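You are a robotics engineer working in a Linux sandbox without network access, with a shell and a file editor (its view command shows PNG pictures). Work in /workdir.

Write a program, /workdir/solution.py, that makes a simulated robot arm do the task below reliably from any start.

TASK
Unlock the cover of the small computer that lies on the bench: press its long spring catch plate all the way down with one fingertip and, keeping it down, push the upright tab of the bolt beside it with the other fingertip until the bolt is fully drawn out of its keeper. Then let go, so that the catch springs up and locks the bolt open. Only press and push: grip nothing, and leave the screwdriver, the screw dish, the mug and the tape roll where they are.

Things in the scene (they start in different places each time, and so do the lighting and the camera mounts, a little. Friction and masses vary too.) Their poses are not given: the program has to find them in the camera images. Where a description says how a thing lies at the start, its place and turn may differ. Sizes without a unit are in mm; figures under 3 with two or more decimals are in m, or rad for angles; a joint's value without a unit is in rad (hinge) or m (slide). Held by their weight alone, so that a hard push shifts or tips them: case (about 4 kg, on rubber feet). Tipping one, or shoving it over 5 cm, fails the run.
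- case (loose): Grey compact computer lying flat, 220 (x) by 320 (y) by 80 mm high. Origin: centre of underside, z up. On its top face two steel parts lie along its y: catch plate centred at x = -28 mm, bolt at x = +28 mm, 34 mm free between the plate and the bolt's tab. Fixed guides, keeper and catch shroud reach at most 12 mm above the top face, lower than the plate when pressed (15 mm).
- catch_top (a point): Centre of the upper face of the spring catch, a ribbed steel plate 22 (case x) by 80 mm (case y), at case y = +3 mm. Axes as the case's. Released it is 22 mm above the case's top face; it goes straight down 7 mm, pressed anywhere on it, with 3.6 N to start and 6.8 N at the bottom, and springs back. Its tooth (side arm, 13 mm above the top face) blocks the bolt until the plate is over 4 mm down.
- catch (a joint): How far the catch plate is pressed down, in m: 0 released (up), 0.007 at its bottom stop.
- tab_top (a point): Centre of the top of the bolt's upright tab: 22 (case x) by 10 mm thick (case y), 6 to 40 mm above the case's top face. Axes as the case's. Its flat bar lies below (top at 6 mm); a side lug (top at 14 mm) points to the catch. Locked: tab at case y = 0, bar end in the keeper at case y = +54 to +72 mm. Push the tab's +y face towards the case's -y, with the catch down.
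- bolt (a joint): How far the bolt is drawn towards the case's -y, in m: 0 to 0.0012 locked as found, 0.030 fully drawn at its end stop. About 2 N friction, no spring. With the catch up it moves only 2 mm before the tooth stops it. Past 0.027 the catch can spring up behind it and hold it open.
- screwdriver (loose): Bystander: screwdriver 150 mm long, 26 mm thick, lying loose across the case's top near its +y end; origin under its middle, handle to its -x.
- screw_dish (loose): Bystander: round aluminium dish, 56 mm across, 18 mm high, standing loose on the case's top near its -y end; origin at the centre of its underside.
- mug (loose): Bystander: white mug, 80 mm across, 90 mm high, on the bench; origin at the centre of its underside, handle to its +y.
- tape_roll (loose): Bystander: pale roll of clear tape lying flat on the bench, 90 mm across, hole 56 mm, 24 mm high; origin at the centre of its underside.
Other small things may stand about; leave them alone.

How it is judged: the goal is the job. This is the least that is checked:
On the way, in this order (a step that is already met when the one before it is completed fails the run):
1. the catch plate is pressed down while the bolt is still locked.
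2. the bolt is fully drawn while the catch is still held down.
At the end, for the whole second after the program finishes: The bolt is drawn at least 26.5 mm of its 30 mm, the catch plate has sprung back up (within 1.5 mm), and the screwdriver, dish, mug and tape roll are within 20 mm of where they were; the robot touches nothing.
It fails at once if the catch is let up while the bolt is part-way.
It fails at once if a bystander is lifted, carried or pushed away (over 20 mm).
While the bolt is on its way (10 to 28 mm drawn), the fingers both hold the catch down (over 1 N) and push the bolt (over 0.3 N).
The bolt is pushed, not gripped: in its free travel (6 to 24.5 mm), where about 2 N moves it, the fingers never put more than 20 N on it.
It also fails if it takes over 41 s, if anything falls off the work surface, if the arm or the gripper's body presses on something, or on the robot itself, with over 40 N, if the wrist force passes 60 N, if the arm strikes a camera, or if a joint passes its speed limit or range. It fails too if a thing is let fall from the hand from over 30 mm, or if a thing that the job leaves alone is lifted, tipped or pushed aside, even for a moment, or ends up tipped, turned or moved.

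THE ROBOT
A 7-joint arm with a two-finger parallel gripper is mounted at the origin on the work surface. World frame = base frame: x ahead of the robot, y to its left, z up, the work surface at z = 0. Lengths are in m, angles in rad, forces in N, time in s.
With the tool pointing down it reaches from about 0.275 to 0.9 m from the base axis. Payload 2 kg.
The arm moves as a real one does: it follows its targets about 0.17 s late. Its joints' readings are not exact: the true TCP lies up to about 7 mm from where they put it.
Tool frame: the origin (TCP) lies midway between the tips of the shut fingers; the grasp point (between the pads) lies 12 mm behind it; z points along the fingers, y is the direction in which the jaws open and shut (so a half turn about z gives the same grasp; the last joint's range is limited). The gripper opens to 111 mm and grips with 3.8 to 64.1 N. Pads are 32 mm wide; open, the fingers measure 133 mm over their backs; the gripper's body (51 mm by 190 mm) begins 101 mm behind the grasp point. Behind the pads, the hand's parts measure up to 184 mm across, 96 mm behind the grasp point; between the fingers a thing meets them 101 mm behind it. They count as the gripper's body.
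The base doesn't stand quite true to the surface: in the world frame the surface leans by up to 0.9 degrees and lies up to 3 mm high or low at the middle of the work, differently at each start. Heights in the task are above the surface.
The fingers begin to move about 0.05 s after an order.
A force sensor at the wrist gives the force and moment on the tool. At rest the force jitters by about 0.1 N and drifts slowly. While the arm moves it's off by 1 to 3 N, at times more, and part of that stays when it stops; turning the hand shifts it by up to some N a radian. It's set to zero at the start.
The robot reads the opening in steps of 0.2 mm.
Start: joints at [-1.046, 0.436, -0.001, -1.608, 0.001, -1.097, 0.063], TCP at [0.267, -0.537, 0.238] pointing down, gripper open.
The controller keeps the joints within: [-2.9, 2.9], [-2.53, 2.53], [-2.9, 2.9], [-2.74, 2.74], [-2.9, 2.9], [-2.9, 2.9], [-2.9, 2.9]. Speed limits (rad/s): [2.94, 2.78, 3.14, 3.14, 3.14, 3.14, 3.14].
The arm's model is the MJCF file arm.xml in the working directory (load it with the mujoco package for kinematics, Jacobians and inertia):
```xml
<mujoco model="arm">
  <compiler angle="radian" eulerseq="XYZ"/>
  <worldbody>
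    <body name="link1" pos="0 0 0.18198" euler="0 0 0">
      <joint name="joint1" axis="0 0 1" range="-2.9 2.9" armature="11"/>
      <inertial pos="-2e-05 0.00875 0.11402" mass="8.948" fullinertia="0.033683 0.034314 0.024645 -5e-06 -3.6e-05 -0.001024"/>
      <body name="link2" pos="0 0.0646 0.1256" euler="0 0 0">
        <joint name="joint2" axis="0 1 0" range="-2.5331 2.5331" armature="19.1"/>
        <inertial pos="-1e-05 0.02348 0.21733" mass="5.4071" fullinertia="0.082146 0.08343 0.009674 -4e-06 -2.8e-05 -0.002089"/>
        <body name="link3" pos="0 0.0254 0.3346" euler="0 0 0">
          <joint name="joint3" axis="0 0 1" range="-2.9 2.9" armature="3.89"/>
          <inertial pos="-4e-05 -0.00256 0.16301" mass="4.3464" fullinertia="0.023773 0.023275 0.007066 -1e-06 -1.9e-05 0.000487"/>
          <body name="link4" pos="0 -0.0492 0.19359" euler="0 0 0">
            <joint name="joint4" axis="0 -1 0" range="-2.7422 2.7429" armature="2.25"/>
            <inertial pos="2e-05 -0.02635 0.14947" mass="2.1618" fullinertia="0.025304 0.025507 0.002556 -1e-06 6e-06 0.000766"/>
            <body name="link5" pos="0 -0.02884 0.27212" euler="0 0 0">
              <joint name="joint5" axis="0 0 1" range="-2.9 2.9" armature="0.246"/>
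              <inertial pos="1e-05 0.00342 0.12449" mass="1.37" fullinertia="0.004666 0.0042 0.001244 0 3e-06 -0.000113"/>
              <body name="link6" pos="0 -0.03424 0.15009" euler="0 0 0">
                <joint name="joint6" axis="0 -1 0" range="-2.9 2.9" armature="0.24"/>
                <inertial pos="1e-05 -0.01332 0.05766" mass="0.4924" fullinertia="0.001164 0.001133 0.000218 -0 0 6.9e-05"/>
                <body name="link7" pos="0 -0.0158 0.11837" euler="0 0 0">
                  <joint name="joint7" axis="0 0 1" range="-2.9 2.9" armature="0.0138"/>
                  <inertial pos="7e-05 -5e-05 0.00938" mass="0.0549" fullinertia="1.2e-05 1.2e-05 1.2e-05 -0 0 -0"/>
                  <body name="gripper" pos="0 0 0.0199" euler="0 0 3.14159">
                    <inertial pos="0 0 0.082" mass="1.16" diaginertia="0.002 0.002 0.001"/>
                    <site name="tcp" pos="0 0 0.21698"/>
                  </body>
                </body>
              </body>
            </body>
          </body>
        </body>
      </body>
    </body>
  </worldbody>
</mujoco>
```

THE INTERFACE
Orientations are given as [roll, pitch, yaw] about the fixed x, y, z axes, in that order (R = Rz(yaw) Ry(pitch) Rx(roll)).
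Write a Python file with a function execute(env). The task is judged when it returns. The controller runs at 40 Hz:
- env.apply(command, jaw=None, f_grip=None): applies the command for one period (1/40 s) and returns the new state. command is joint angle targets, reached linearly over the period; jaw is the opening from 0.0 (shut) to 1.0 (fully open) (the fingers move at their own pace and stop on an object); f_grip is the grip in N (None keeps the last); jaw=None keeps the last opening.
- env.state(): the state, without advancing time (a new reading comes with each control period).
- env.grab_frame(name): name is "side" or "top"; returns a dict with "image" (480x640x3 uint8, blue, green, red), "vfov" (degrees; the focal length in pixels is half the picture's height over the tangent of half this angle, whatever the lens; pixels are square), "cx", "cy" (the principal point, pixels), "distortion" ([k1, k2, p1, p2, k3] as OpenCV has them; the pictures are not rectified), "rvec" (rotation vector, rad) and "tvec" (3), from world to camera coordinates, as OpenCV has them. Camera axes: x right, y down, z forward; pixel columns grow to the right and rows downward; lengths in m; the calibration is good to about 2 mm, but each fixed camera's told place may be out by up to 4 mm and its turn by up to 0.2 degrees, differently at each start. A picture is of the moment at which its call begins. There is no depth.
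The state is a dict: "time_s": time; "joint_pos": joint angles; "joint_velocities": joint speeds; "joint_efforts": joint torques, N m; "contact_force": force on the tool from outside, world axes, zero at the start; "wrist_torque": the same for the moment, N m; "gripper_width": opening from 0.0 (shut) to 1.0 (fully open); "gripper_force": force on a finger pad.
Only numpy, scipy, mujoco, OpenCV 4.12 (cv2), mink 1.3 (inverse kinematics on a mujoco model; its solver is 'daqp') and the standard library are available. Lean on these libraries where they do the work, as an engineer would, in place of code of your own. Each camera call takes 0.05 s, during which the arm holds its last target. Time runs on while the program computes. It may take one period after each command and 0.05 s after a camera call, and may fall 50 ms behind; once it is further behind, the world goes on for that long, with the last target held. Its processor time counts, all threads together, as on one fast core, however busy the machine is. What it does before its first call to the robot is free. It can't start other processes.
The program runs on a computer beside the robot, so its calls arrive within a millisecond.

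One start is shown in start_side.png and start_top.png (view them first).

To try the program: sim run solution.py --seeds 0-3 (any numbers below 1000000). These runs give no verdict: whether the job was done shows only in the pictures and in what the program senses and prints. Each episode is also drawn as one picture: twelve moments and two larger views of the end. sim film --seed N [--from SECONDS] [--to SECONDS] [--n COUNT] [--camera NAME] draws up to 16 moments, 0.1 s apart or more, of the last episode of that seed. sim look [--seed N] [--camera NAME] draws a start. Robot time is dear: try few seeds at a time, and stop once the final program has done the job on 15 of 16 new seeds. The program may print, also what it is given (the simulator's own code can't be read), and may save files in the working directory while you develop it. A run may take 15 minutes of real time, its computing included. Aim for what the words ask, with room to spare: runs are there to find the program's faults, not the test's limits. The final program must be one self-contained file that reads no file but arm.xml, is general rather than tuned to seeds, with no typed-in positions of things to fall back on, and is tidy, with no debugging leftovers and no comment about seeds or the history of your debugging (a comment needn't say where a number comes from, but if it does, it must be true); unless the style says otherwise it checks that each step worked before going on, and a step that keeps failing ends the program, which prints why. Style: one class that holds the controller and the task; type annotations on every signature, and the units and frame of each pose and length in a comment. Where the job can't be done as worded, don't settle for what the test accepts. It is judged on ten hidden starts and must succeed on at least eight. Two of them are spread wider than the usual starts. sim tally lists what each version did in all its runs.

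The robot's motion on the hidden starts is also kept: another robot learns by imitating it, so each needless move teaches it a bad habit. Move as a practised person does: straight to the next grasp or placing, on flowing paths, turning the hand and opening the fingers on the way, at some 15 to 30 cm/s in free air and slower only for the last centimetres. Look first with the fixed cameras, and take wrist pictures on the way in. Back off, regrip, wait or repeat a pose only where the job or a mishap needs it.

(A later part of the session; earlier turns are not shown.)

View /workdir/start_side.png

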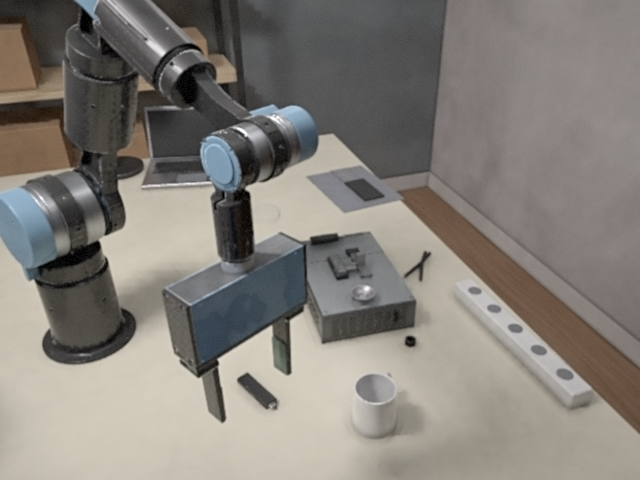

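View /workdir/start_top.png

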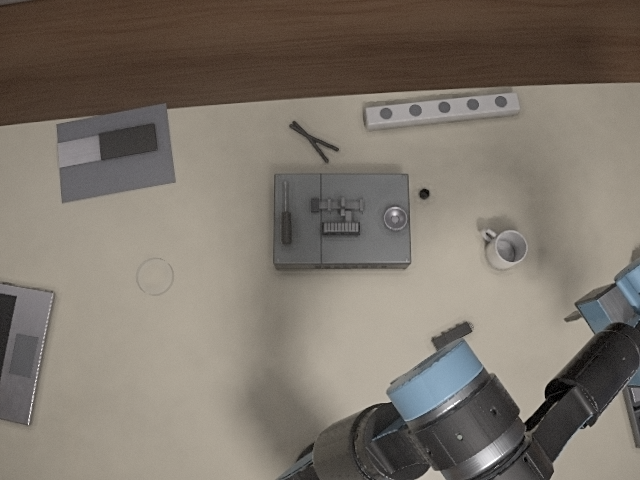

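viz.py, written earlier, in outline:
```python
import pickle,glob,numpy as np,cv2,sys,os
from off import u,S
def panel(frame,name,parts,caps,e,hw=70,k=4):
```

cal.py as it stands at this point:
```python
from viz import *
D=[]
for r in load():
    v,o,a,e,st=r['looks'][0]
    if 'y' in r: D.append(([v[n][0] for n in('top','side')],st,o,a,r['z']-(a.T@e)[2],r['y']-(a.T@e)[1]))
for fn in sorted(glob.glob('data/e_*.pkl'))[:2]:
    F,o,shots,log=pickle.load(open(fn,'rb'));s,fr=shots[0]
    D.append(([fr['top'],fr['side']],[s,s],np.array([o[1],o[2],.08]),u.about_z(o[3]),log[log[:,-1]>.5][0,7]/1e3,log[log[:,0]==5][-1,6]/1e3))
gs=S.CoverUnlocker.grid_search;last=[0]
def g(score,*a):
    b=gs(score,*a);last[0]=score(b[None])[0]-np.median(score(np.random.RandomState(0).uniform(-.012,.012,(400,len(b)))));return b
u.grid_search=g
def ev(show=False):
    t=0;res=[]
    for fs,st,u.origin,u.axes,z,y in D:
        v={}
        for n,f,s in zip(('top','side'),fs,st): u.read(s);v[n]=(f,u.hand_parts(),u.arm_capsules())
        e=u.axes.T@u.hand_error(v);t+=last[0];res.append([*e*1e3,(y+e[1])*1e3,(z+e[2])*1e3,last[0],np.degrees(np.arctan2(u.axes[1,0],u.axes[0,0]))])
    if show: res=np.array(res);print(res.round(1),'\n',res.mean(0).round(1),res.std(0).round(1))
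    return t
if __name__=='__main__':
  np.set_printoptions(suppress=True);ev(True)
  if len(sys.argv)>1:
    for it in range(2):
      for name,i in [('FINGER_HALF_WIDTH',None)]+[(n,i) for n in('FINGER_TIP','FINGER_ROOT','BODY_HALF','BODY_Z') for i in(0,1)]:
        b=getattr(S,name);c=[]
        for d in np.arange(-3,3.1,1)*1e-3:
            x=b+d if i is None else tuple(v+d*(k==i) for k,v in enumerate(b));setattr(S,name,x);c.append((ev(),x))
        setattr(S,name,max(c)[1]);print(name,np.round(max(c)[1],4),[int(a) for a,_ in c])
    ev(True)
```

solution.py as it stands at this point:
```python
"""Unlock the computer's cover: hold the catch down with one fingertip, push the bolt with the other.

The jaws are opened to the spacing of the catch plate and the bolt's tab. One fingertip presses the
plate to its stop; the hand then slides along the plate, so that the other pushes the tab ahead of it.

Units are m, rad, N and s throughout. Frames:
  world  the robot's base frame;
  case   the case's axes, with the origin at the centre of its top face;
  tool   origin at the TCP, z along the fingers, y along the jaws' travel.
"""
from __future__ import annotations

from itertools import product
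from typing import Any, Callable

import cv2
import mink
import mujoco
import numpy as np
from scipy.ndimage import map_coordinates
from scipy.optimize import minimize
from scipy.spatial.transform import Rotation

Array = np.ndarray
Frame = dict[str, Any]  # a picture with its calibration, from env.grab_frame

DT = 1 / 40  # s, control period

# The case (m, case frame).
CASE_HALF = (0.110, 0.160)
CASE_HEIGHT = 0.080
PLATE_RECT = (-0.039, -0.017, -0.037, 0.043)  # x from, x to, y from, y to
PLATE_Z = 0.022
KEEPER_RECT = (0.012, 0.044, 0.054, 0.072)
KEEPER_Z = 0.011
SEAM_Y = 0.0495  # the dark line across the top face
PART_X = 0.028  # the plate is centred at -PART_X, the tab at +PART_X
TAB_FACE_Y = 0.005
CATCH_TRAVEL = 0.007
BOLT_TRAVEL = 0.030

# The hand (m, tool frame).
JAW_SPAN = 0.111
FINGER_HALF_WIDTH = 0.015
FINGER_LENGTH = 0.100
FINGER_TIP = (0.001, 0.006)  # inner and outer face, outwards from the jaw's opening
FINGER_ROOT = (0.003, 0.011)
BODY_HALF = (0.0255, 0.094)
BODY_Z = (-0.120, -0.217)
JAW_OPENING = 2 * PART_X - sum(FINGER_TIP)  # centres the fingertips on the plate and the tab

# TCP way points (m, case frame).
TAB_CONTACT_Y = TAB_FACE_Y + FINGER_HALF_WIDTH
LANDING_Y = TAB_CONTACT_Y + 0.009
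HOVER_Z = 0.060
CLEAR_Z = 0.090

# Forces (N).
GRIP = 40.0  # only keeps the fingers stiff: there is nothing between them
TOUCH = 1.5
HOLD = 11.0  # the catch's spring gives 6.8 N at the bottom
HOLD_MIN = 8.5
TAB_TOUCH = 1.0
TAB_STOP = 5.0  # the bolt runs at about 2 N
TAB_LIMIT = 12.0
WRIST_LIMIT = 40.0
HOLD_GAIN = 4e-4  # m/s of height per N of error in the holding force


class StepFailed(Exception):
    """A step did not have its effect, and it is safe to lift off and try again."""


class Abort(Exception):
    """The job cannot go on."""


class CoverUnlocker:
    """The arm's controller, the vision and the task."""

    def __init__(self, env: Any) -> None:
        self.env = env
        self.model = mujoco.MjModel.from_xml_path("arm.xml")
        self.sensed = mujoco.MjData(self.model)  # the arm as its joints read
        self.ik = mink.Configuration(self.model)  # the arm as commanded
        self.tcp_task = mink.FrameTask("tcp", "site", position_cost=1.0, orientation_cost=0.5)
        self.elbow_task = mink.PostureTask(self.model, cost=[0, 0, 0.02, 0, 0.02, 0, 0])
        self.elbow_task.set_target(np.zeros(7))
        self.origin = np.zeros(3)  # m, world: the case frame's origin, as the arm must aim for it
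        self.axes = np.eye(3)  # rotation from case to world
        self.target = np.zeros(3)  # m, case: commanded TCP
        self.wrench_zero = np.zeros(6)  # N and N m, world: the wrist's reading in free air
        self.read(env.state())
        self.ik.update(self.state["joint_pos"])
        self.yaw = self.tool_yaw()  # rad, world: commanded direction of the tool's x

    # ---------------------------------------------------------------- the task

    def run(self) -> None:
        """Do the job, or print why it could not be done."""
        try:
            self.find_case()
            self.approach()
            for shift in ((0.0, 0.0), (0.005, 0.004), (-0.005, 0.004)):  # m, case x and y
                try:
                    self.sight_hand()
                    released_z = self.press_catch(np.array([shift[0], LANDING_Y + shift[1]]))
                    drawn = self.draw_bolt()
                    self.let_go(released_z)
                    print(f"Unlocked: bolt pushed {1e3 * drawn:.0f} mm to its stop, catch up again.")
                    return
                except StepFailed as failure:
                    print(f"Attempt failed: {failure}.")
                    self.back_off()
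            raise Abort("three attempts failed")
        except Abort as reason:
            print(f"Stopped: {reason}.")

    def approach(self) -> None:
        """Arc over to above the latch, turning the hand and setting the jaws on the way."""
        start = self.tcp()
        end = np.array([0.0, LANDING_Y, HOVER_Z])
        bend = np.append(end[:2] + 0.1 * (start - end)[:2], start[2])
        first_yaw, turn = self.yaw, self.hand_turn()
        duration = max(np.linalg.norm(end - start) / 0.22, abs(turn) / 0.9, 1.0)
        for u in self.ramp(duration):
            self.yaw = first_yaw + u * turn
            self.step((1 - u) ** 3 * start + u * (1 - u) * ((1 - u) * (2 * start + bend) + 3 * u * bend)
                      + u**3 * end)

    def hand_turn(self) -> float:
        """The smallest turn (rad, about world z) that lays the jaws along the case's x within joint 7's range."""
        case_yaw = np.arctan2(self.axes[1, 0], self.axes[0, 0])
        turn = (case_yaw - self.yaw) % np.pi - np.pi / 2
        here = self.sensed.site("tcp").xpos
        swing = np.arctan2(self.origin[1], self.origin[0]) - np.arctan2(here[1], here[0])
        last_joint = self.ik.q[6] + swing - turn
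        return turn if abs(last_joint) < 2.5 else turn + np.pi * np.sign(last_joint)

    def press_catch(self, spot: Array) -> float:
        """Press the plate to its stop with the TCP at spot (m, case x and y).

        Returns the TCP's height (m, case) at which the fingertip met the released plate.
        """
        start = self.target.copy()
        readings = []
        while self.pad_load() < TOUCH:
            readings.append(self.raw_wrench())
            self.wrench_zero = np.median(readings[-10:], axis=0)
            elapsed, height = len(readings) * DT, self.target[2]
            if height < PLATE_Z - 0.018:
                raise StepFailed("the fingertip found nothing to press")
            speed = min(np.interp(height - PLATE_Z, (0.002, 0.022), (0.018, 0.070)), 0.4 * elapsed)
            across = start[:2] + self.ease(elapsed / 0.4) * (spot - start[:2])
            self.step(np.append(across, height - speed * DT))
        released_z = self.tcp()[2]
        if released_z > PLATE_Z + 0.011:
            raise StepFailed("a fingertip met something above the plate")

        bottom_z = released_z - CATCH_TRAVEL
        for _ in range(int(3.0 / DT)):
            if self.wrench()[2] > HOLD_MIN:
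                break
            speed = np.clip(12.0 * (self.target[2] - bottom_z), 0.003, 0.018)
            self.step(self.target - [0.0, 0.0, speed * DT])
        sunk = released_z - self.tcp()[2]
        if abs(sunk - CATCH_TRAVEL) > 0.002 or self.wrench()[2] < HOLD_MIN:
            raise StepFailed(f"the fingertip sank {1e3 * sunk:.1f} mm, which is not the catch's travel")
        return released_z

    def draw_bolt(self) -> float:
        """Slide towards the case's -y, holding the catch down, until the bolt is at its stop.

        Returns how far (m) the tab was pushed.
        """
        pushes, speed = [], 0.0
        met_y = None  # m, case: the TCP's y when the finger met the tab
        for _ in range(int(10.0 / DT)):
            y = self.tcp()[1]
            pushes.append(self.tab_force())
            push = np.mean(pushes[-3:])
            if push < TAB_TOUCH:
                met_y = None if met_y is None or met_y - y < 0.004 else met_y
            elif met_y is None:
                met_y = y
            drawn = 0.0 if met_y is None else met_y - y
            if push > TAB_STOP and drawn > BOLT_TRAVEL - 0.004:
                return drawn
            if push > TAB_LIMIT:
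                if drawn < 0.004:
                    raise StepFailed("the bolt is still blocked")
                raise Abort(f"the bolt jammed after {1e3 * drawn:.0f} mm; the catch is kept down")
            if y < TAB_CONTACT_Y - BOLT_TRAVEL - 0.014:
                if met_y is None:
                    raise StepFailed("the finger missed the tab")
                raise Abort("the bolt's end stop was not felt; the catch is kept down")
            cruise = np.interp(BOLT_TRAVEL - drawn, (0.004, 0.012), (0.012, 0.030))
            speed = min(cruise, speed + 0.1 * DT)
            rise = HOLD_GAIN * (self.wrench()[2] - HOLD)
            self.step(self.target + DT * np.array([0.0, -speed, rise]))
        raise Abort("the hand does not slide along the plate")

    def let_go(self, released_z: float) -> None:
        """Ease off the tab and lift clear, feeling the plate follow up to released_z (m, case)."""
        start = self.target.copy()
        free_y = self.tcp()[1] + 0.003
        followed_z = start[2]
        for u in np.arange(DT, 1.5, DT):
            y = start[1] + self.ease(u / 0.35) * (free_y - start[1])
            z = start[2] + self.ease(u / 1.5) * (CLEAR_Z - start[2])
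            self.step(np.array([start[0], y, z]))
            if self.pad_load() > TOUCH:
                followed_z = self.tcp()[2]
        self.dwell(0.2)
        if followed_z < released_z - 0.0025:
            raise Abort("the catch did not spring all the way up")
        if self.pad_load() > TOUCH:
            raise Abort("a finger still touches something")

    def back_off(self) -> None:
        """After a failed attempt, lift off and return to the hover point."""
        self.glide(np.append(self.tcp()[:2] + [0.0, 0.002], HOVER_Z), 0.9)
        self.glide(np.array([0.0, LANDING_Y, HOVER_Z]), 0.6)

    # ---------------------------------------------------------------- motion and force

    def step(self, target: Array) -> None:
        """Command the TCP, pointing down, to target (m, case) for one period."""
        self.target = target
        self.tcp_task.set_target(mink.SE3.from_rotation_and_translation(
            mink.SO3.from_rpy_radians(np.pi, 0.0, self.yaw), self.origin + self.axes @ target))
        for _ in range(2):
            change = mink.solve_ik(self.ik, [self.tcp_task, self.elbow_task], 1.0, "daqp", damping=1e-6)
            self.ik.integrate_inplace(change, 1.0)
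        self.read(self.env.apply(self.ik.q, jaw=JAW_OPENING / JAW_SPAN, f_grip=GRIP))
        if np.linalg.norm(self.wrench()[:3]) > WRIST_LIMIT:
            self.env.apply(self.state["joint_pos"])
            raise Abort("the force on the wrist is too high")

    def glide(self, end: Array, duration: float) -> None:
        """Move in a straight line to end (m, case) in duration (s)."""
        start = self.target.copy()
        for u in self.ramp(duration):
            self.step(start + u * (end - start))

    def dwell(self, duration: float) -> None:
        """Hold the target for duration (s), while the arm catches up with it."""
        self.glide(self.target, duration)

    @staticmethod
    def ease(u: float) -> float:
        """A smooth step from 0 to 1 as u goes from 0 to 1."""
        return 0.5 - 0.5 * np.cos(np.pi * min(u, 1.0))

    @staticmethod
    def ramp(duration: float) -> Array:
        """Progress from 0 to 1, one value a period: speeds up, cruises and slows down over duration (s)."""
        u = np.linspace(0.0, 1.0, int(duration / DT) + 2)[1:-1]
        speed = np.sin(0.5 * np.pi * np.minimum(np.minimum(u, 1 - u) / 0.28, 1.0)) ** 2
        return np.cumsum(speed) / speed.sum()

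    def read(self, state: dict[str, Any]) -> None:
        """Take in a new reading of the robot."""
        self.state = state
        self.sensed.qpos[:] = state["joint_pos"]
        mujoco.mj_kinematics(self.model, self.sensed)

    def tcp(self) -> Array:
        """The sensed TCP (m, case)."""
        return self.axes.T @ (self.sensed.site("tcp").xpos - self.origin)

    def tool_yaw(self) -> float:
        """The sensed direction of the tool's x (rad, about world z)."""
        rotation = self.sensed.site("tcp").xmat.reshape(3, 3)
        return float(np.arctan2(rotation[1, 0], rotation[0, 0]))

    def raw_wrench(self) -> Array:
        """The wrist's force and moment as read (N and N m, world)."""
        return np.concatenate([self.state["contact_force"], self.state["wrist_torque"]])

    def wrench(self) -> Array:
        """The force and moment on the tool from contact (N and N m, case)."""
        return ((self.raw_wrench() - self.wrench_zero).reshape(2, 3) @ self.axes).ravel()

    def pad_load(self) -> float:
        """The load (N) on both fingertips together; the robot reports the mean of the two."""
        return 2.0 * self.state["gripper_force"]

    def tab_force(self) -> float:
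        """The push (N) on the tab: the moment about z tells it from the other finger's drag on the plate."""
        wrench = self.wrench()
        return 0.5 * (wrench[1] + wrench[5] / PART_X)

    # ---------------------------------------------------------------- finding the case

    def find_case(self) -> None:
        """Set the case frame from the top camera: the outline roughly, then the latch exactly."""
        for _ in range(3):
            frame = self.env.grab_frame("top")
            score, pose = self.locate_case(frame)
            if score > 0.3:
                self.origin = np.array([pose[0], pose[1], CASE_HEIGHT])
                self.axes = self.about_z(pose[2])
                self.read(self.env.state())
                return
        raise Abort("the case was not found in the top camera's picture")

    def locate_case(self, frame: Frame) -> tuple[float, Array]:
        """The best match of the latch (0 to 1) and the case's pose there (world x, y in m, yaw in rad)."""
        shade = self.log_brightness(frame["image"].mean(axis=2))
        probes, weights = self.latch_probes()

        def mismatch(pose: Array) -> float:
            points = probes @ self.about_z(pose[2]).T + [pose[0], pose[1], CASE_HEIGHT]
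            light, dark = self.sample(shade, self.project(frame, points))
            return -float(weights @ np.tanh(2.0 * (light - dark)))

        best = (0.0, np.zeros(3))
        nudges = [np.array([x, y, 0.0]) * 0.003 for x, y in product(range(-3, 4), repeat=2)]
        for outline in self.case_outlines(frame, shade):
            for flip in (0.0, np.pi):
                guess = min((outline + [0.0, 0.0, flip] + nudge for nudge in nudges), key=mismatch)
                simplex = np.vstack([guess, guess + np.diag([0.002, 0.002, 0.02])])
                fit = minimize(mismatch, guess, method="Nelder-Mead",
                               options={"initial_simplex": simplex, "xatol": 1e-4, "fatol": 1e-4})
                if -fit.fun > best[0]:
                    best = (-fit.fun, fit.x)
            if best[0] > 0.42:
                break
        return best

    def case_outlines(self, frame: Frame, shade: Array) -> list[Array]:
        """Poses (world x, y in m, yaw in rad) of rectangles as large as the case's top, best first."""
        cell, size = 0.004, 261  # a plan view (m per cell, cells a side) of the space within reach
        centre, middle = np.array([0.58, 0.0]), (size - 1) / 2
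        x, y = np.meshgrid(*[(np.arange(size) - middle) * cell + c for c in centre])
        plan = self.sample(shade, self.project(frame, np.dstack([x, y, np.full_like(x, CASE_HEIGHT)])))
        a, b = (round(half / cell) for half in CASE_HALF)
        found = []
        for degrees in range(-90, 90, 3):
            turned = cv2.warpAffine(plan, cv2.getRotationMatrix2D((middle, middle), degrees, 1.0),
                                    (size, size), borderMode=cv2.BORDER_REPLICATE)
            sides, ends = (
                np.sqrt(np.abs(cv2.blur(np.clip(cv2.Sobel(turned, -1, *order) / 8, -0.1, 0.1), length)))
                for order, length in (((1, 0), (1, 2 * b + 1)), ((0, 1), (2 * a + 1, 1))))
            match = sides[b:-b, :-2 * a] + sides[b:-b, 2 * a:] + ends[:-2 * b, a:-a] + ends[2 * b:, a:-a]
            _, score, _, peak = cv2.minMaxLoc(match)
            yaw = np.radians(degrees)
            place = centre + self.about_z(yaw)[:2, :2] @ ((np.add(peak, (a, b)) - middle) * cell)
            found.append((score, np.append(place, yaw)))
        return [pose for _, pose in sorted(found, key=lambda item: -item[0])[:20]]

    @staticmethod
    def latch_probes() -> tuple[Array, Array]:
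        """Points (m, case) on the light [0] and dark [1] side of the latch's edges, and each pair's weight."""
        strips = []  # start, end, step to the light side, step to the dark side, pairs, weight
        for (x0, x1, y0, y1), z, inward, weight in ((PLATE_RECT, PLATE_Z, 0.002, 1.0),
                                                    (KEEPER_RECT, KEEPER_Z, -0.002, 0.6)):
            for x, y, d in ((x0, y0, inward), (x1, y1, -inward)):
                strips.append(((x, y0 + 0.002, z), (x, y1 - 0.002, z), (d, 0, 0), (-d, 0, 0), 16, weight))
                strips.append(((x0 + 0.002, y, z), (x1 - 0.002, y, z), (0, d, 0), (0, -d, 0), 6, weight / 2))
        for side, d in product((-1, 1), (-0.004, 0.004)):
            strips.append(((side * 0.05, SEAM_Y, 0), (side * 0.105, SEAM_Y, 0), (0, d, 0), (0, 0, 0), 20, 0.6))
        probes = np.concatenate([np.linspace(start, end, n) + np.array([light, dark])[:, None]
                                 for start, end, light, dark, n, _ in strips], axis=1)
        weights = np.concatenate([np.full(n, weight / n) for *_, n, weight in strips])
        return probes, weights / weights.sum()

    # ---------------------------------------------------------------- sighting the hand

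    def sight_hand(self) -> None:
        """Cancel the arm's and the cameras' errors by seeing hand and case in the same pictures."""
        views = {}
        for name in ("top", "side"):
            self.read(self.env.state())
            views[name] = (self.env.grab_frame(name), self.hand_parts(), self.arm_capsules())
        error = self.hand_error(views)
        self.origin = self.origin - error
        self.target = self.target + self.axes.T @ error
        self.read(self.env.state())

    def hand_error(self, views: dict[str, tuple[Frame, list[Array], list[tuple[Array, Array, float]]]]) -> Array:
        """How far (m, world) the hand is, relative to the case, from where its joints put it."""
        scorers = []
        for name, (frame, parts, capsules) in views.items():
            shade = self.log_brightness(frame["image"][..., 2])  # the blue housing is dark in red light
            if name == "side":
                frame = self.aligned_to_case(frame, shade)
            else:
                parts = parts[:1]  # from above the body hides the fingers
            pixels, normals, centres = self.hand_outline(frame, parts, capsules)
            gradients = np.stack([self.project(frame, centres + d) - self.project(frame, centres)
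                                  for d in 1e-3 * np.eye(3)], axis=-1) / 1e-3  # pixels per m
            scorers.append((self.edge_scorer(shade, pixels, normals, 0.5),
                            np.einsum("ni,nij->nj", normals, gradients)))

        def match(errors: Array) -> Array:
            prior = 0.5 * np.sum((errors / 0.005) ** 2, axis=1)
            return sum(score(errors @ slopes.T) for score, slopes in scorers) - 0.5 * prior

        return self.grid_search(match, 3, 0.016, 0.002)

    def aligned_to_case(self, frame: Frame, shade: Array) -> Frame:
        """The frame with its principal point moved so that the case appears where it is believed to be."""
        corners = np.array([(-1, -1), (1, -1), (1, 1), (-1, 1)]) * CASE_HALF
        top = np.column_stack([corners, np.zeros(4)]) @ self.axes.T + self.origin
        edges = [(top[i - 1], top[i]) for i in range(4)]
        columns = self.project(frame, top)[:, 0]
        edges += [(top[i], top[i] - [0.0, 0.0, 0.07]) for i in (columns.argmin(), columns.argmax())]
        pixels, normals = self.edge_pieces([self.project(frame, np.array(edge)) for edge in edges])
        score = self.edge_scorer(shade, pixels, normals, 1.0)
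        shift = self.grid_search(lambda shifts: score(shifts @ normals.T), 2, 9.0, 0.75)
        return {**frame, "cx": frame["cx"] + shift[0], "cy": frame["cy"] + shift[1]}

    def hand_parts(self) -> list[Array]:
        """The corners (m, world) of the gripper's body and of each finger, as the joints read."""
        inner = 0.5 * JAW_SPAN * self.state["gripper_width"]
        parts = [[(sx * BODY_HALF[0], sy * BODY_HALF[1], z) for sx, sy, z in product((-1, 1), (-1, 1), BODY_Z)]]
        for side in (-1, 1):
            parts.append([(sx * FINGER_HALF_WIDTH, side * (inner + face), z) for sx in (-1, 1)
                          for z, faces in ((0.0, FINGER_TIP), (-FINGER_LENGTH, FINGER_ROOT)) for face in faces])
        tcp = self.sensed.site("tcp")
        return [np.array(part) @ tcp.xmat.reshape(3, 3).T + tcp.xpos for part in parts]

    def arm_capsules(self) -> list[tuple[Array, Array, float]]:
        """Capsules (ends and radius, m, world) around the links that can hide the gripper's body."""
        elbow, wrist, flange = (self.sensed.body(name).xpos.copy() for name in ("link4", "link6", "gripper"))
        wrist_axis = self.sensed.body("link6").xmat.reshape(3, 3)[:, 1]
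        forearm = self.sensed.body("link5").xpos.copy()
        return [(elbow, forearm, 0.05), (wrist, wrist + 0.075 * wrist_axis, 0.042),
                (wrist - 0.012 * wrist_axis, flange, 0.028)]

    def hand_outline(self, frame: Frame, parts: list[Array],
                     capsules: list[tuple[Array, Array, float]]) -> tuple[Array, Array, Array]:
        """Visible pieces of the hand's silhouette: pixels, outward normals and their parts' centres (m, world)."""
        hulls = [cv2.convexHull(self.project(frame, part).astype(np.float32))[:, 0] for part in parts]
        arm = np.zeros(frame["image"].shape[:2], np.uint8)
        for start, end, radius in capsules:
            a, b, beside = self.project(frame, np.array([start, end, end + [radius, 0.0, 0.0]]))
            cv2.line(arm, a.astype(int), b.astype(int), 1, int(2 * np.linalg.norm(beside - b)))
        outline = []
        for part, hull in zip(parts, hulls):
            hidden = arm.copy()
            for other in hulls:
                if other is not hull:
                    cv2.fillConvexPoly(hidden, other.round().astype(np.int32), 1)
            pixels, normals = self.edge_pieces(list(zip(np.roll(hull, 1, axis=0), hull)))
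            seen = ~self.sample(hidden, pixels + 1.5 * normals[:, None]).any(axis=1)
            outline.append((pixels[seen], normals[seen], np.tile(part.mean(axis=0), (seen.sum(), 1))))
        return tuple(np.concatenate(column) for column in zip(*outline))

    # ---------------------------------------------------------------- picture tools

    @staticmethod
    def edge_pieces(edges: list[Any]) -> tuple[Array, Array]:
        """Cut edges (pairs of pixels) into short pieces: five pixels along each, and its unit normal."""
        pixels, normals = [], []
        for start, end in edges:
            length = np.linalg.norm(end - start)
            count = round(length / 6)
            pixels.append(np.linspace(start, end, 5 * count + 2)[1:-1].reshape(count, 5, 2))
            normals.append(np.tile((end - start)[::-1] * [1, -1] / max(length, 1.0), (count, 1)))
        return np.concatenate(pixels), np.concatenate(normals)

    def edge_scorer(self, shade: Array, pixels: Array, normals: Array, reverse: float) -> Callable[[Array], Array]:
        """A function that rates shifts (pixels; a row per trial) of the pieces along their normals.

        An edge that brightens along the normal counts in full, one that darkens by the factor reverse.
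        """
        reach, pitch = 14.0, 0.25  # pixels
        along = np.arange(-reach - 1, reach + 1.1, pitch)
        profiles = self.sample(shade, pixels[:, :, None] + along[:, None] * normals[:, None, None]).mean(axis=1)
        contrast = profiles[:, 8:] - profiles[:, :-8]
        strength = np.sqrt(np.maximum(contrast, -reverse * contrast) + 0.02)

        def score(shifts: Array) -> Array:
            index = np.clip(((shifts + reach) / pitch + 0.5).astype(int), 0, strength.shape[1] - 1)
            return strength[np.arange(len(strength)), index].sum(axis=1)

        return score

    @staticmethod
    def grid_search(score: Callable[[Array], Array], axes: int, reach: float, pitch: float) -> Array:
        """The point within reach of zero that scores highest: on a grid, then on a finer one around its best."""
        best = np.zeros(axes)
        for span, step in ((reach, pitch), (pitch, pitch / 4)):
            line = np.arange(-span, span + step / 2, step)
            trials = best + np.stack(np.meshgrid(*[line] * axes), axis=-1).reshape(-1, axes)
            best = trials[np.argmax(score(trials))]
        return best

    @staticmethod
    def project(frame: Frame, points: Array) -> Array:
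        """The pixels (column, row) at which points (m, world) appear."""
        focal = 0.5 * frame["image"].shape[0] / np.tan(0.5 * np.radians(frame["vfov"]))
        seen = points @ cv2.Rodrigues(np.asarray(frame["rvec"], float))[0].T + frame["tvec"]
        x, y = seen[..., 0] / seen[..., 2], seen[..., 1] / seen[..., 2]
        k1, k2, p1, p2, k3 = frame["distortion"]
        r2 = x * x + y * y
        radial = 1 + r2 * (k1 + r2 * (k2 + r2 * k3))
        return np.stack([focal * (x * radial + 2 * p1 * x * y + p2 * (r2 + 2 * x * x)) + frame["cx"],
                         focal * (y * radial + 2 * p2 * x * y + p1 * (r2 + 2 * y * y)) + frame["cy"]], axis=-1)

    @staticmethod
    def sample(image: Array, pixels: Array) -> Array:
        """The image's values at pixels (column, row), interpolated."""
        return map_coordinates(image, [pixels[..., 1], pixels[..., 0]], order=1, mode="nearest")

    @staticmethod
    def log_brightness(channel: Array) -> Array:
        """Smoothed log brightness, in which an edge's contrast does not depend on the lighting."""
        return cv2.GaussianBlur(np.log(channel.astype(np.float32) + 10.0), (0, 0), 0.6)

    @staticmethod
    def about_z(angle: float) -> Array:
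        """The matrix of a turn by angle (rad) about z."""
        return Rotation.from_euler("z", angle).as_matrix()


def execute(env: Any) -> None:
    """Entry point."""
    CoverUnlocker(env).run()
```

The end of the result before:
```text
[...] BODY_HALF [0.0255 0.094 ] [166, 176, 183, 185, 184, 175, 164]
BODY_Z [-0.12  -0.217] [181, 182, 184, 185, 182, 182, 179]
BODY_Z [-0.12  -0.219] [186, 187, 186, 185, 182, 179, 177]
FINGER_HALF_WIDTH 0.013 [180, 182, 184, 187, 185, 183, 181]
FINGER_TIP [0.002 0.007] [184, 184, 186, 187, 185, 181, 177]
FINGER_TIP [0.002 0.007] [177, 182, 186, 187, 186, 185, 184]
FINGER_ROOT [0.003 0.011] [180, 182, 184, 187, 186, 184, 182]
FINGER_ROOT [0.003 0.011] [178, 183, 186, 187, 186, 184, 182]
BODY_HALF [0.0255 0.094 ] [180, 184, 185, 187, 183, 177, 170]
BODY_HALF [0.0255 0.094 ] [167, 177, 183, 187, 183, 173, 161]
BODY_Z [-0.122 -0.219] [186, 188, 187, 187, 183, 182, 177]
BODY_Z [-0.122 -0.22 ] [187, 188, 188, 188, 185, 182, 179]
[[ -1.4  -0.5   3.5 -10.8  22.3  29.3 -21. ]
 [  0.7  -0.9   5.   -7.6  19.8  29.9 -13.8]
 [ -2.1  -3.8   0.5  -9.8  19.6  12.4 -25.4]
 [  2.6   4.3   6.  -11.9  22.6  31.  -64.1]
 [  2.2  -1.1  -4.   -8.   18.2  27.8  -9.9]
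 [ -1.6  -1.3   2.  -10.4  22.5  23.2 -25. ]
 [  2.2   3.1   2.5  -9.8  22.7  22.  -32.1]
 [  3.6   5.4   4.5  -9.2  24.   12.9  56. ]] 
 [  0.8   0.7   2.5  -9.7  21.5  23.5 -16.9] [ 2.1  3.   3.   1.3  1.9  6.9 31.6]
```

```bash
cd /workdir; python - <<'E'
s=open('solution.py').read()
def rep(a,b):
    global s
    assert a in s,a
    s=s.replace(a,b)
rep("FINGER_HALF_WIDTH = 0.015","PAD_HALF_WIDTH = 0.016\nFINGER_HALF_WIDTH = 0.013  # this and the sizes below describe the hand's silhouette")
rep("FINGER_TIP = (0.001, 0.006)","FINGER_TIP = (0.002, 0.007)")
rep("(-0.120, -0.217)","(-0.122, -0.219)")
rep("TAB_FACE_Y + FINGER_HALF_WIDTH","TAB_FACE_Y + PAD_HALF_WIDTH")
rep("TAB_CONTACT_Y + 0.009","TAB_CONTACT_Y + 0.008")
rep("HOLD = 11.0","HOLD = 11.5")
rep("TAB_TOUCH = 1.0\nTAB_STOP = 5.0","TAB_STOP = 6.0")
a=s.index("        first_yaw, turn =");b=s.index("    def hand_turn")
s=s[:a]+'''        path = BPoly(np.array([start, (2 * start + bend) / 3, bend, end])[:, None], [0.0, 1.0])
        knots = np.linspace(0.0, 1.0, 200)
        lengths = np.cumsum(np.linalg.norm(np.diff(path(knots), axis=0, prepend=[start]), axis=1))
        first_yaw, turn = self.yaw, self.hand_turn()
        for u in self.ramp(max(lengths[-1] / 0.21, abs(turn) / 0.9, 1.0)):
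            self.yaw = first_yaw + u * turn
            self.step(path(np.interp(u * lengths[-1], lengths, knots)))

'''+s[b:]
rep("from scipy.ndimage","from scipy.interpolate import BPoly\nfrom scipy.ndimage")
a=s.index("    def draw_bolt");b=s.index("    def let_go")
s=s[:a]+'''    def draw_bolt(self) -> None:
        """Slide towards the case's -y, holding the catch down, until the bolt is felt at its stop."""
        lane_x, speed = self.target[0], 0.0
        pushes = []
        for _ in range(int(8.0 / DT)):
            x, y, _ = self.tcp()
            drawn = TAB_CONTACT_Y - y
            pushes.append(self.tab_force())
            push = np.mean(pushes[-2:])
            if push > TAB_STOP and drawn > BOLT_TRAVEL - 0.007:
                return
            if push > TAB_LIMIT:
                if drawn < 0.007:
                    raise StepFailed("the bolt is still blocked")
                raise Abort(f"the bolt jammed after {1e3 * drawn:.0f} mm; the catch is kept down")
            if drawn > BOLT_TRAVEL + 0.012:
                raise StepFailed("the finger missed the tab")
            # Until the fingertip slips, drag bends the arm and wedges it down: go gently while it does.
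            excess = self.wrench()[2] - HOLD
            cruise = min(np.interp(BOLT_TRAVEL - drawn, (0.005, 0.014), (0.010, 0.030)),
                         np.interp(excess, (1.5, 5.0), (0.030, 0.010)))
            speed += np.clip(cruise - speed, -0.15 * DT, 0.06 * DT)
            self.step(self.target + DT * np.array([1.5 * (lane_x - x), -speed, HOLD_GAIN * excess]))
        raise Abort("the hand does not slide along the plate")

'''+s[b:]
rep('''                    drawn = self.draw_bolt()''','''                    self.draw_bolt()''')
rep('''print(f"Unlocked: bolt pushed {1e3 * drawn:.0f} mm to its stop, catch up again.")''','''print("Unlocked: the bolt reached its stop and the catch sprang up behind it.")''')
a=s.index("        free_y = self");b=s.index("            if self.pad_load() > TOUCH:\n                followed_z")
s=s[:a]+'''        end = np.append(self.tcp()[:2] + [0.0, 0.003], CLEAR_Z)
        followed_z = start[2]
        for t in np.arange(DT, 1.45, DT):
            back, up = self.ease(t / 0.3), self.ease((t - 0.15) / 1.3)
            self.step(start + [back, back, up] * (end - start))
'''+s[b:]
rep("np.pi * min(u, 1.0))","np.pi * np.clip(u, 0.0, 1.0))")
rep("CLEAR_Z = 0.090","CLEAR_Z = 0.075")
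rep("np.clip(12.0 * (self.target[2] - bottom_z), 0.003, 0.018)","np.clip(12.0 * (self.target[2] - bottom_z), 0.004, 0.018)")
open('solution.py','w').write(s)
E
sh mkdev.sh; sim run dev.py --seeds 8-13 | grep -v drawn,
```

```text
seed 8: ran (10.85 s)
  peaks (forces smoothed over 0.04 s; joint_speed as a share of its limit): {'wrist_N': 22.47, 'joint_speed': 0.22}
  printed:
    case 0.61 [0.562 0.084 0.516]
    err(case) [ 0.9 -3.4  3. ] cpu 0.012
    touch z 20.5 sunk 7.1
    stop y -9.3 Fz 10.4 17.6 Fy max 15.5 z range 0.32 x 0.3
    followed -1.0 tab max 8.6
    Unlocked: the bolt reached its stop and the catch sprang up behind it.
seed 9: ran (10.47 s)
  peaks (forces smoothed over 0.04 s; joint_speed as a share of its limit): {'wrist_N': 22.51, 'joint_speed': 0.28}
  printed:
    case 0.68 [ 0.519 -0.146 -0.068]
    err(case) [ 6.5 -7.1  5. ] cpu 0.008
    touch z 23.8 sunk 7.3
    stop y -16.7 Fz 9.3 19.1 Fy max 15.8 z range 0.59 x 0.3
    followed -0.4 tab max 7.7
    Unlocked: the bolt reached its stop and the catch sprang up behind it.
seed 10: ran (10.5 s)
  peaks (forces smoothed over 0.04 s; joint_speed as a share of its limit): {'wrist_N': 21.04, 'joint_speed': 0.36}
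  printed:
    case 0.5 [ 0.556 -0.017 -0.775]
    err(case) [ 2.8 -0.   1. ] cpu 0.011
    touch z 20.4 sunk 7.1
    stop y -9.1 Fz 9.3 20.7 Fy max 14.6 z range 0.92 x 0.9
    followed 0.4 tab max 8.0
    Unlocked: the bolt reached its stop and the catch sprang up behind it.
seed 11: ran (9.77 s)
  peaks (forces smoothed over 0.04 s; joint_speed as a share of its limit): {'wrist_N': 23.82, 'joint_speed': 0.39}
  printed:
    case 0.61 [ 0.453 -0.1   -0.649]
    err(case) [-5.  -2.5  7.5] cpu 0.009
    touch z 23.1 sunk 7.1
    stop y -8.5 Fz 9.1 22.1 Fy max 16.3 z range 0.67 x 1.1
    followed -0.6 tab max 8.3
    Unlocked: the bolt reached its stop and the catch sprang up behind it.
seed 12: ran (10.57 s)
  peaks (forces smoothed over 0.04 s; joint_speed as a share of its limit): {'wrist_N': 24.2, 'joint_speed': 0.32}
  printed:
    case 0.63 [ 0.502  0.025 -0.405]
    err(case) [-0.6  1.4  2. ] cpu 0.008
    touch z 20.2 sunk 6.9
    stop y -10.5 Fz 9.5 22.2 Fy max 15.7 z range 0.81 x 0.8
    followed -0.0 tab max 7.9
    Unlocked: the bolt reached its stop and the catch sprang up behind it.
seed 13: ran (11.22 s)
  peaks (forces smoothed over 0.04 s; joint_speed as a share of its limit): {'wrist_N': 21.47, 'joint_speed': 0.28}
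  printed:
    case 0.49 [ 0.602  0.126 -0.255]
    err(case) [6.5 2.7 3.5] cpu 0.008
    touch z 21.6 sunk 7.2
    stop y -9.1 Fz 9.5 20.6 Fy max 15.8 z range 0.64 x 1.1
    followed -1.2 tab max 7.5
    Unlocked: the bolt reached its stop and the catch sprang up behind it.
6 run
```

```bash
cd /workdir; python cal.py; python - <<'E'
from viz import *
T=[]
for r in sorted(load(),key=lambda r:abs(r['case'][1][2]+.1))[:3]:
    v,u.origin,u.axes,e,st=r['looks'][0]
    for n,s in zip(('top','side'),st): u.read(s);v[n]=(v[n][0],u.hand_parts(),u.arm_capsules())
    e=u.hand_error(v);print(r['case'],e)
    T.append(np.vstack([panel(*[v[n][0],n,*v[n][1:]],e,90,4) for n in('side','top')]))
cv2.imwrite('pics/z.png',np.hstack(T))
E
```

View /workdir/pics/z.png

```text
[[ -1.4  -0.5   3.5 -10.8  22.3  29.5 -21. ]
 [  0.7  -0.9   6.   -7.6  20.8  29.7 -13.8]
 [ -2.1  -3.8   0.5  -9.8  19.6  12.  -25.4]
 [  2.6   4.3   6.5 -11.9  23.1  31.  -64.1]
 [  2.2  -1.1  -4.   -8.   18.2  28.5  -9.9]
 [ -1.6  -1.3   2.  -10.4  22.5  22.7 -25. ]
 [  2.8  -0.    1.   -9.1  20.4  22.8 -44.4]
 [  0.9  -3.4   3.   -9.3  20.5  20.4  29.6]
 [ -5.   -2.5   7.5  -8.5  23.1  18.3 -37.2]
 [  6.5  -7.1   5.  -16.7  23.8  18.7  -3.9]
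 [ -0.6   1.4   2.  -10.5  20.2  22.  -23.2]
 [  6.5   2.7   3.5  -9.1  21.6  27.5 -14.6]
 [  2.4   2.7   3.5 -10.2  23.7  21.7 -32.1]
 [  3.6   5.4   5.5  -9.2  25.   13.   56. ]] 
 [  1.3  -0.3   3.2 -10.1  21.8  22.7 -16.4] [ 3.1  3.3  2.8  2.1  1.8  5.8 28.7]
(np.float64(0.6753603767327688), array([ 0.51871134, -0.14593828, -0.0679227 ])) [ 0.006  -0.0075  0.005 ]
(np.float64(0.5446315293855692), array([ 0.46763   , -0.04836734, -0.17275422])) [ 0.002  -0.0015 -0.004 ]
(np.float64(0.6184019550150779), array([ 0.55590612, -0.08546595, -0.24021295])) [ 0.0005 -0.001   0.006 ]
```

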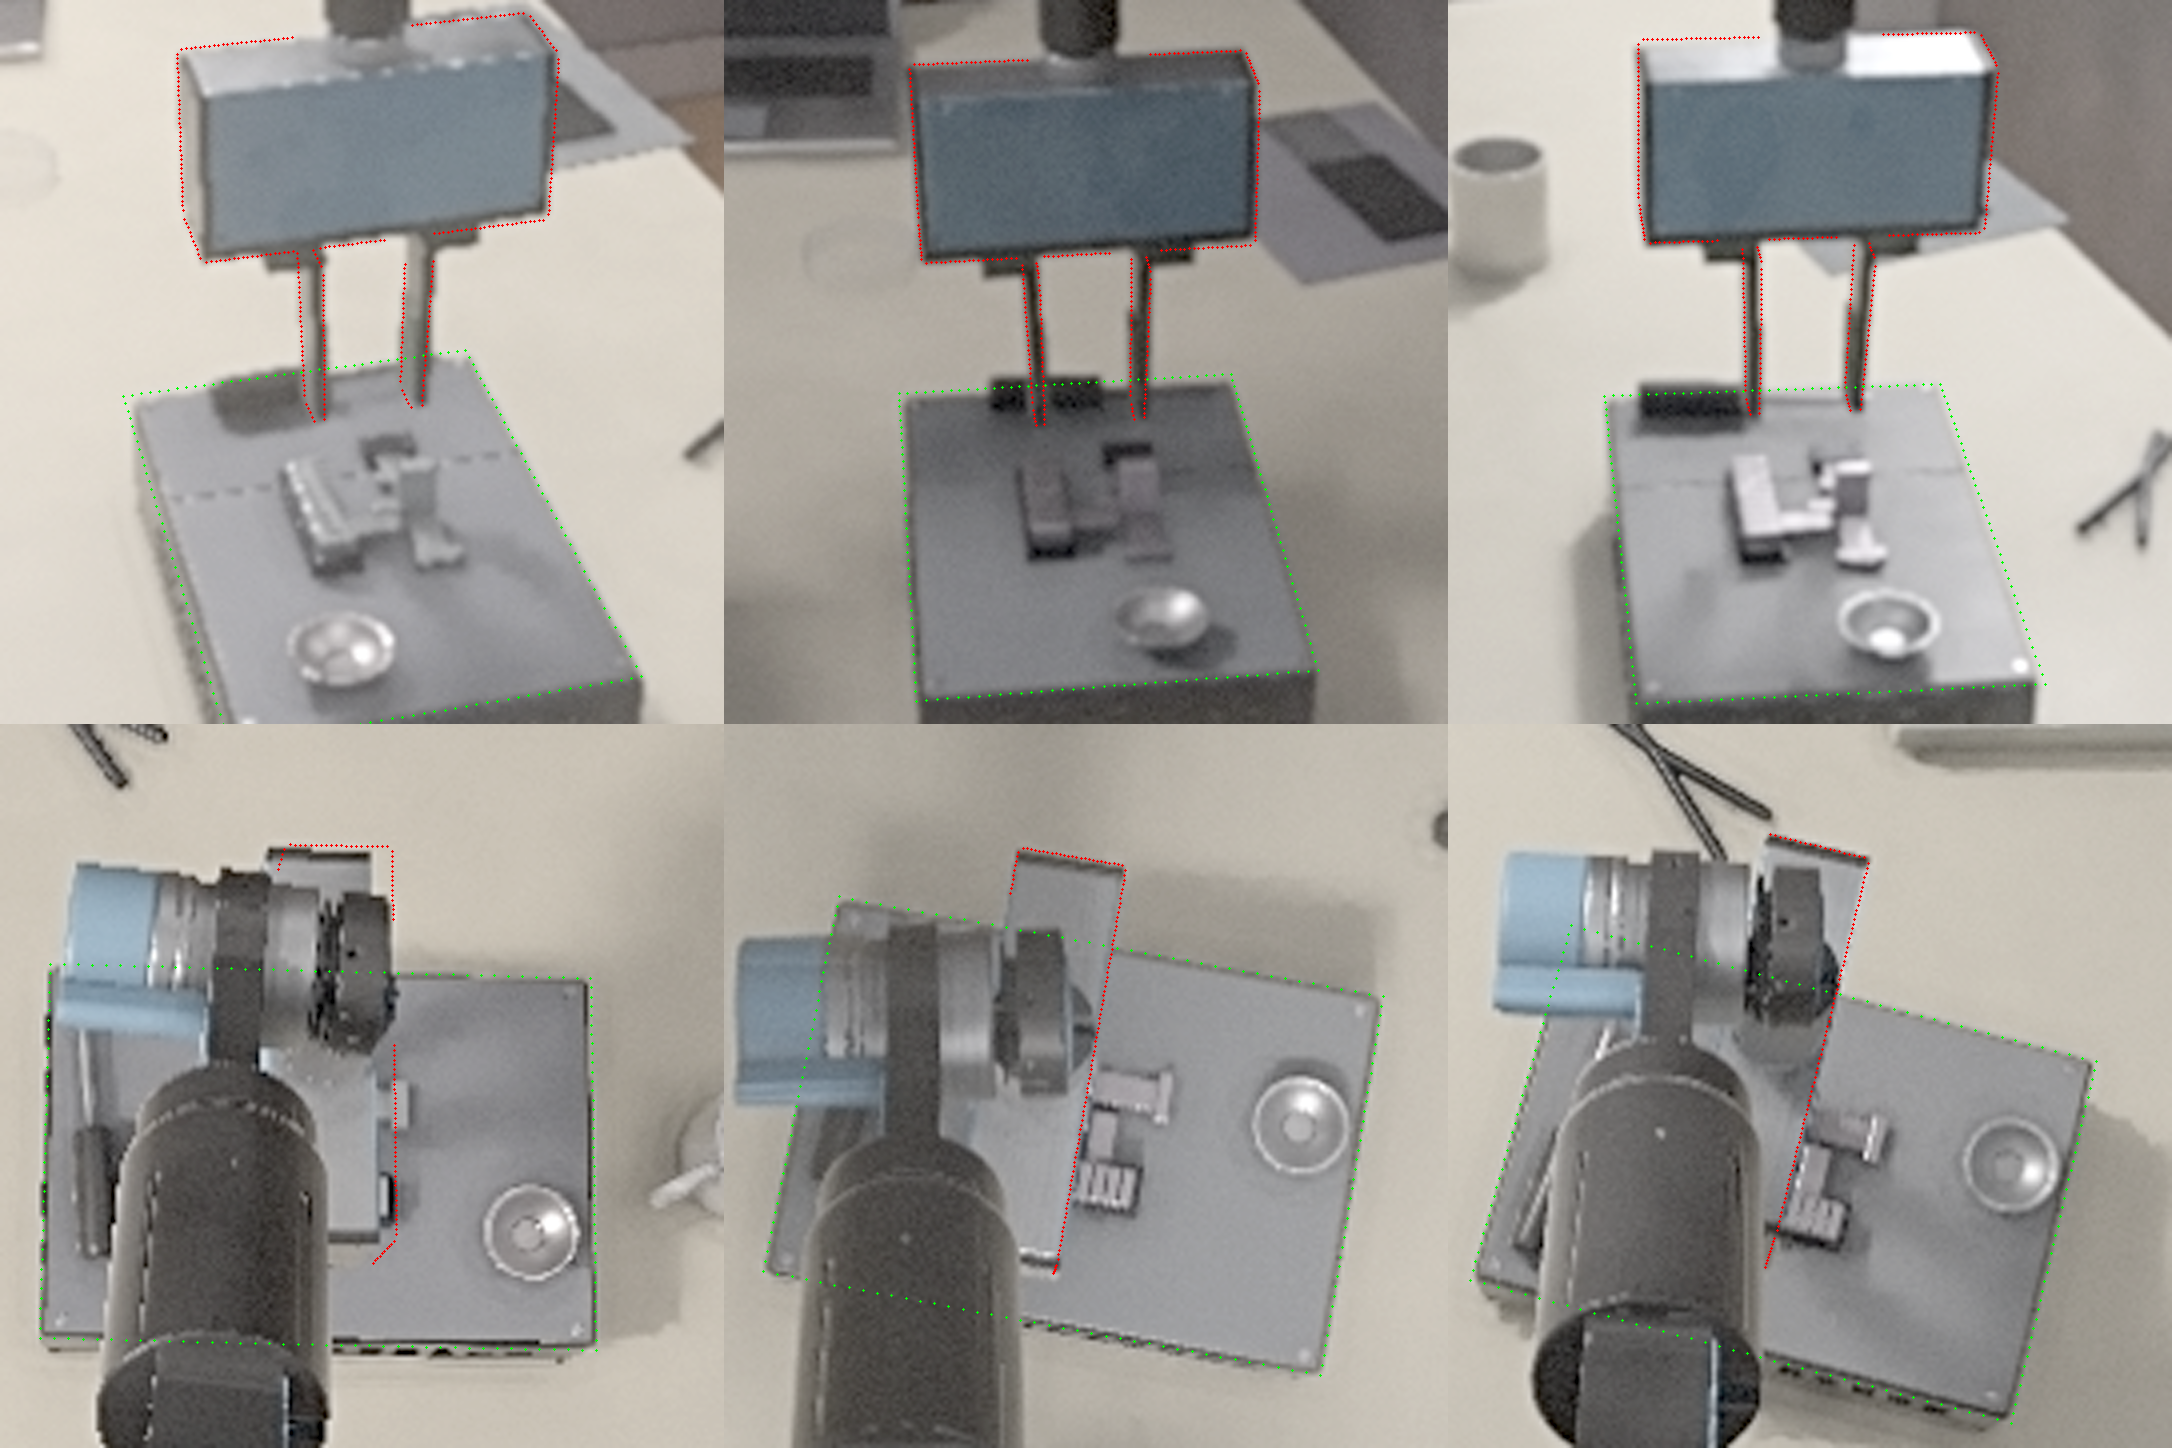

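```bash
cd /workdir; python - <<'E'
s=open('solution.py').read()
def rep(a,b):
    global s
    assert a in s,a
    s=s.replace(a,b)
rep("TAB_CONTACT_Y + 0.008","TAB_CONTACT_Y + 0.010")
rep('''            if push > TAB_STOP and drawn > BOLT_TRAVEL - 0.007:
                return
            if push > TAB_LIMIT:
                if drawn < 0.007:
''','''            if push > (TAB_STOP if drawn > BOLT_TRAVEL - 0.006 else TAB_LIMIT):
                if drawn > BOLT_TRAVEL - 0.011:  # drawn is only as exact as the sighting
                    return
                if drawn < 0.010:
''')
rep("BOLT_TRAVEL + 0.012","BOLT_TRAVEL + 0.015")
rep('''        return [(elbow, forearm, 0.05), (wrist, wrist + 0.075 * wrist_axis, 0.042),
                (wrist - 0.012 * wrist_axis, flange, 0.028)]''','''        return [(elbow, forearm, 0.05), (wrist - 0.01 * wrist_axis, wrist + 0.075 * wrist_axis, 0.048),
                (wrist - 0.012 * wrist_axis, flange, 0.028)]''')
rep('''        self.read(env.state())
        self.ik''','''        self.empty_view = np.empty(0)  # the top camera's picture before the hand comes over the case
        self.read(env.state())
        self.ik''')
rep('''                self.axes = self.about_z(pose[2])
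''','''                self.axes = self.about_z(pose[2])
                self.empty_view = frame["image"]
''')
rep('''                frame = self.aligned_to_case(frame, shade)
            else:
                parts = parts[:1]  # from above the body hides the fingers
''','''                frame = self.aligned_to_case(frame, shade)
                layers, reverse = [shade], 0.5
            else:  # from above the body hides the fingers, and only edges that came with the arm count
                parts = parts[:1]
                layers, reverse = [shade, shade - self.log_brightness(self.empty_view[..., 2])], REV
''')
rep("self.edge_scorer(shade, pixels, normals, 0.5)","self.edge_scorer(layers, pixels, normals, reverse)")
rep("self.edge_scorer(shade, pixels, normals, 1.0)","self.edge_scorer([shade], pixels, normals, 1.0)")
rep("def edge_scorer(self, shade: Array, pixels: Array, normals: Array, reverse: float) -> Callable[[Array], Array]:","def edge_scorer(self, layers: list[Array], pixels: Array, normals: Array,\n                    reverse: float) -> Callable[[Array], Array]:")
rep('''by the factor reverse.
''','''by the factor reverse.
        It must show in every one of the layers.
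''')
rep('''        profiles = self.sample(shade, pixels[:, :, None] + along[:, None] * normals[:, None, None]).mean(axis=1)
        contrast = profiles[:, 8:] - profiles[:, :-8]
        strength = np.sqrt(np.maximum(contrast, -reverse * contrast) + 0.02)
''','''        across = pixels[:, :, None] + along[:, None] * normals[:, None, None]
        profiles = np.array([self.sample(layer, across).mean(axis=1) for layer in layers])
        contrast = profiles[..., 8:] - profiles[..., :-8]  # over two pixels
        strength = np.sqrt(np.maximum(contrast, -reverse * contrast).min(axis=0) + 0.02)
''')
rep("DT = 1 / 40","REV=0.5\nDT = 1 / 40")
open('solution.py','w').write(s)
s=open('cal.py').read()
s=s.replace("(a.T@e)[1]))","(a.T@e)[1],r['first']['image']))").replace("[-1,6]/1e3))","[-1,6]/1e3,F['top']['image']))").replace("u.axes,z,y in D","u.axes,z,y,u.empty_view in D")
open('cal.py','w').write(s)
E
python -c "
from cal import *
np.set_printoptions(suppress=True)
for S.REV in (.5,1.): ev(True)"
```

```text
[[ -1.4  -0.5   3.5 -10.8  22.3  29.3 -21. ]
 [  0.8  -1.3   6.   -8.1  20.8  27.9 -13.8]
 [ -2.1  -3.8   0.5  -9.8  19.6  11.7 -25.4]
 [  2.6   4.3   6.5 -11.9  23.1  30.8 -64.1]
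 [  2.1  -0.6  -3.5  -7.5  18.7  27.8  -9.9]
 [ -1.6  -1.3   2.  -10.4  22.5  22.1 -25. ]
 [  2.8  -0.    1.   -9.1  20.4  22.5 -44.4]
 [  0.4  -4.3   3.5 -10.2  21.   19.   29.6]
 [ -5.   -2.5   7.5  -8.5  23.1  18.6 -37.2]
 [  6.5  -7.1   5.  -16.7  23.8  17.9  -3.9]
 [ -0.6   1.4   2.  -10.5  20.2  22.1 -23.2]
 [  6.5   2.7   3.   -9.1  21.1  27.1 -14.6]
 [  2.4   2.7   3.5 -10.2  23.7  21.6 -32.1]
 [  3.6   5.4   5.5  -9.2  25.   11.8  56. ]] 
 [  1.2  -0.4   3.3 -10.1  21.8  22.2 -16.4] [ 3.1  3.3  2.7  2.1  1.7  5.8 28.7]
[[ -1.4  -0.5   3.5 -10.8  22.3  28.6 -21. ]
 [  0.8  -1.3   6.   -8.1  20.8  27.9 -13.8]
 [ -4.4   1.2  -2.5  -4.8  16.6  12.1 -25.4]
 [  2.6   4.3   6.5 -11.9  23.1  30.5 -64.1]
 [  2.1  -0.6  -3.5  -7.5  18.7  28.3  -9.9]
 [ -1.6  -1.3   2.  -10.4  22.5  21.9 -25. ]
 [  2.8  -0.    1.   -9.1  20.4  22.1 -44.4]
 [  0.4  -4.3   3.5 -10.2  21.   19.3  29.6]
 [ -5.   -2.5   7.5  -8.5  23.1  18.4 -37.2]
 [  8.2  -2.5   2.5 -12.1  21.3  17.8  -3.9]
 [ -0.6   1.4   2.  -10.5  20.2  22.5 -23.2]
 [  6.5   2.7   3.   -9.1  21.1  26.8 -14.6]
 [  2.4   2.7   3.5 -10.2  23.7  21.3 -32.1]
 [  3.6   5.4   5.5  -9.2  25.   12.7  56. ]] 
 [  1.2   0.3   2.9  -9.5  21.4  22.2 -16.4] [ 3.6  2.7  3.   1.8  2.1  5.6 28.7]
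```

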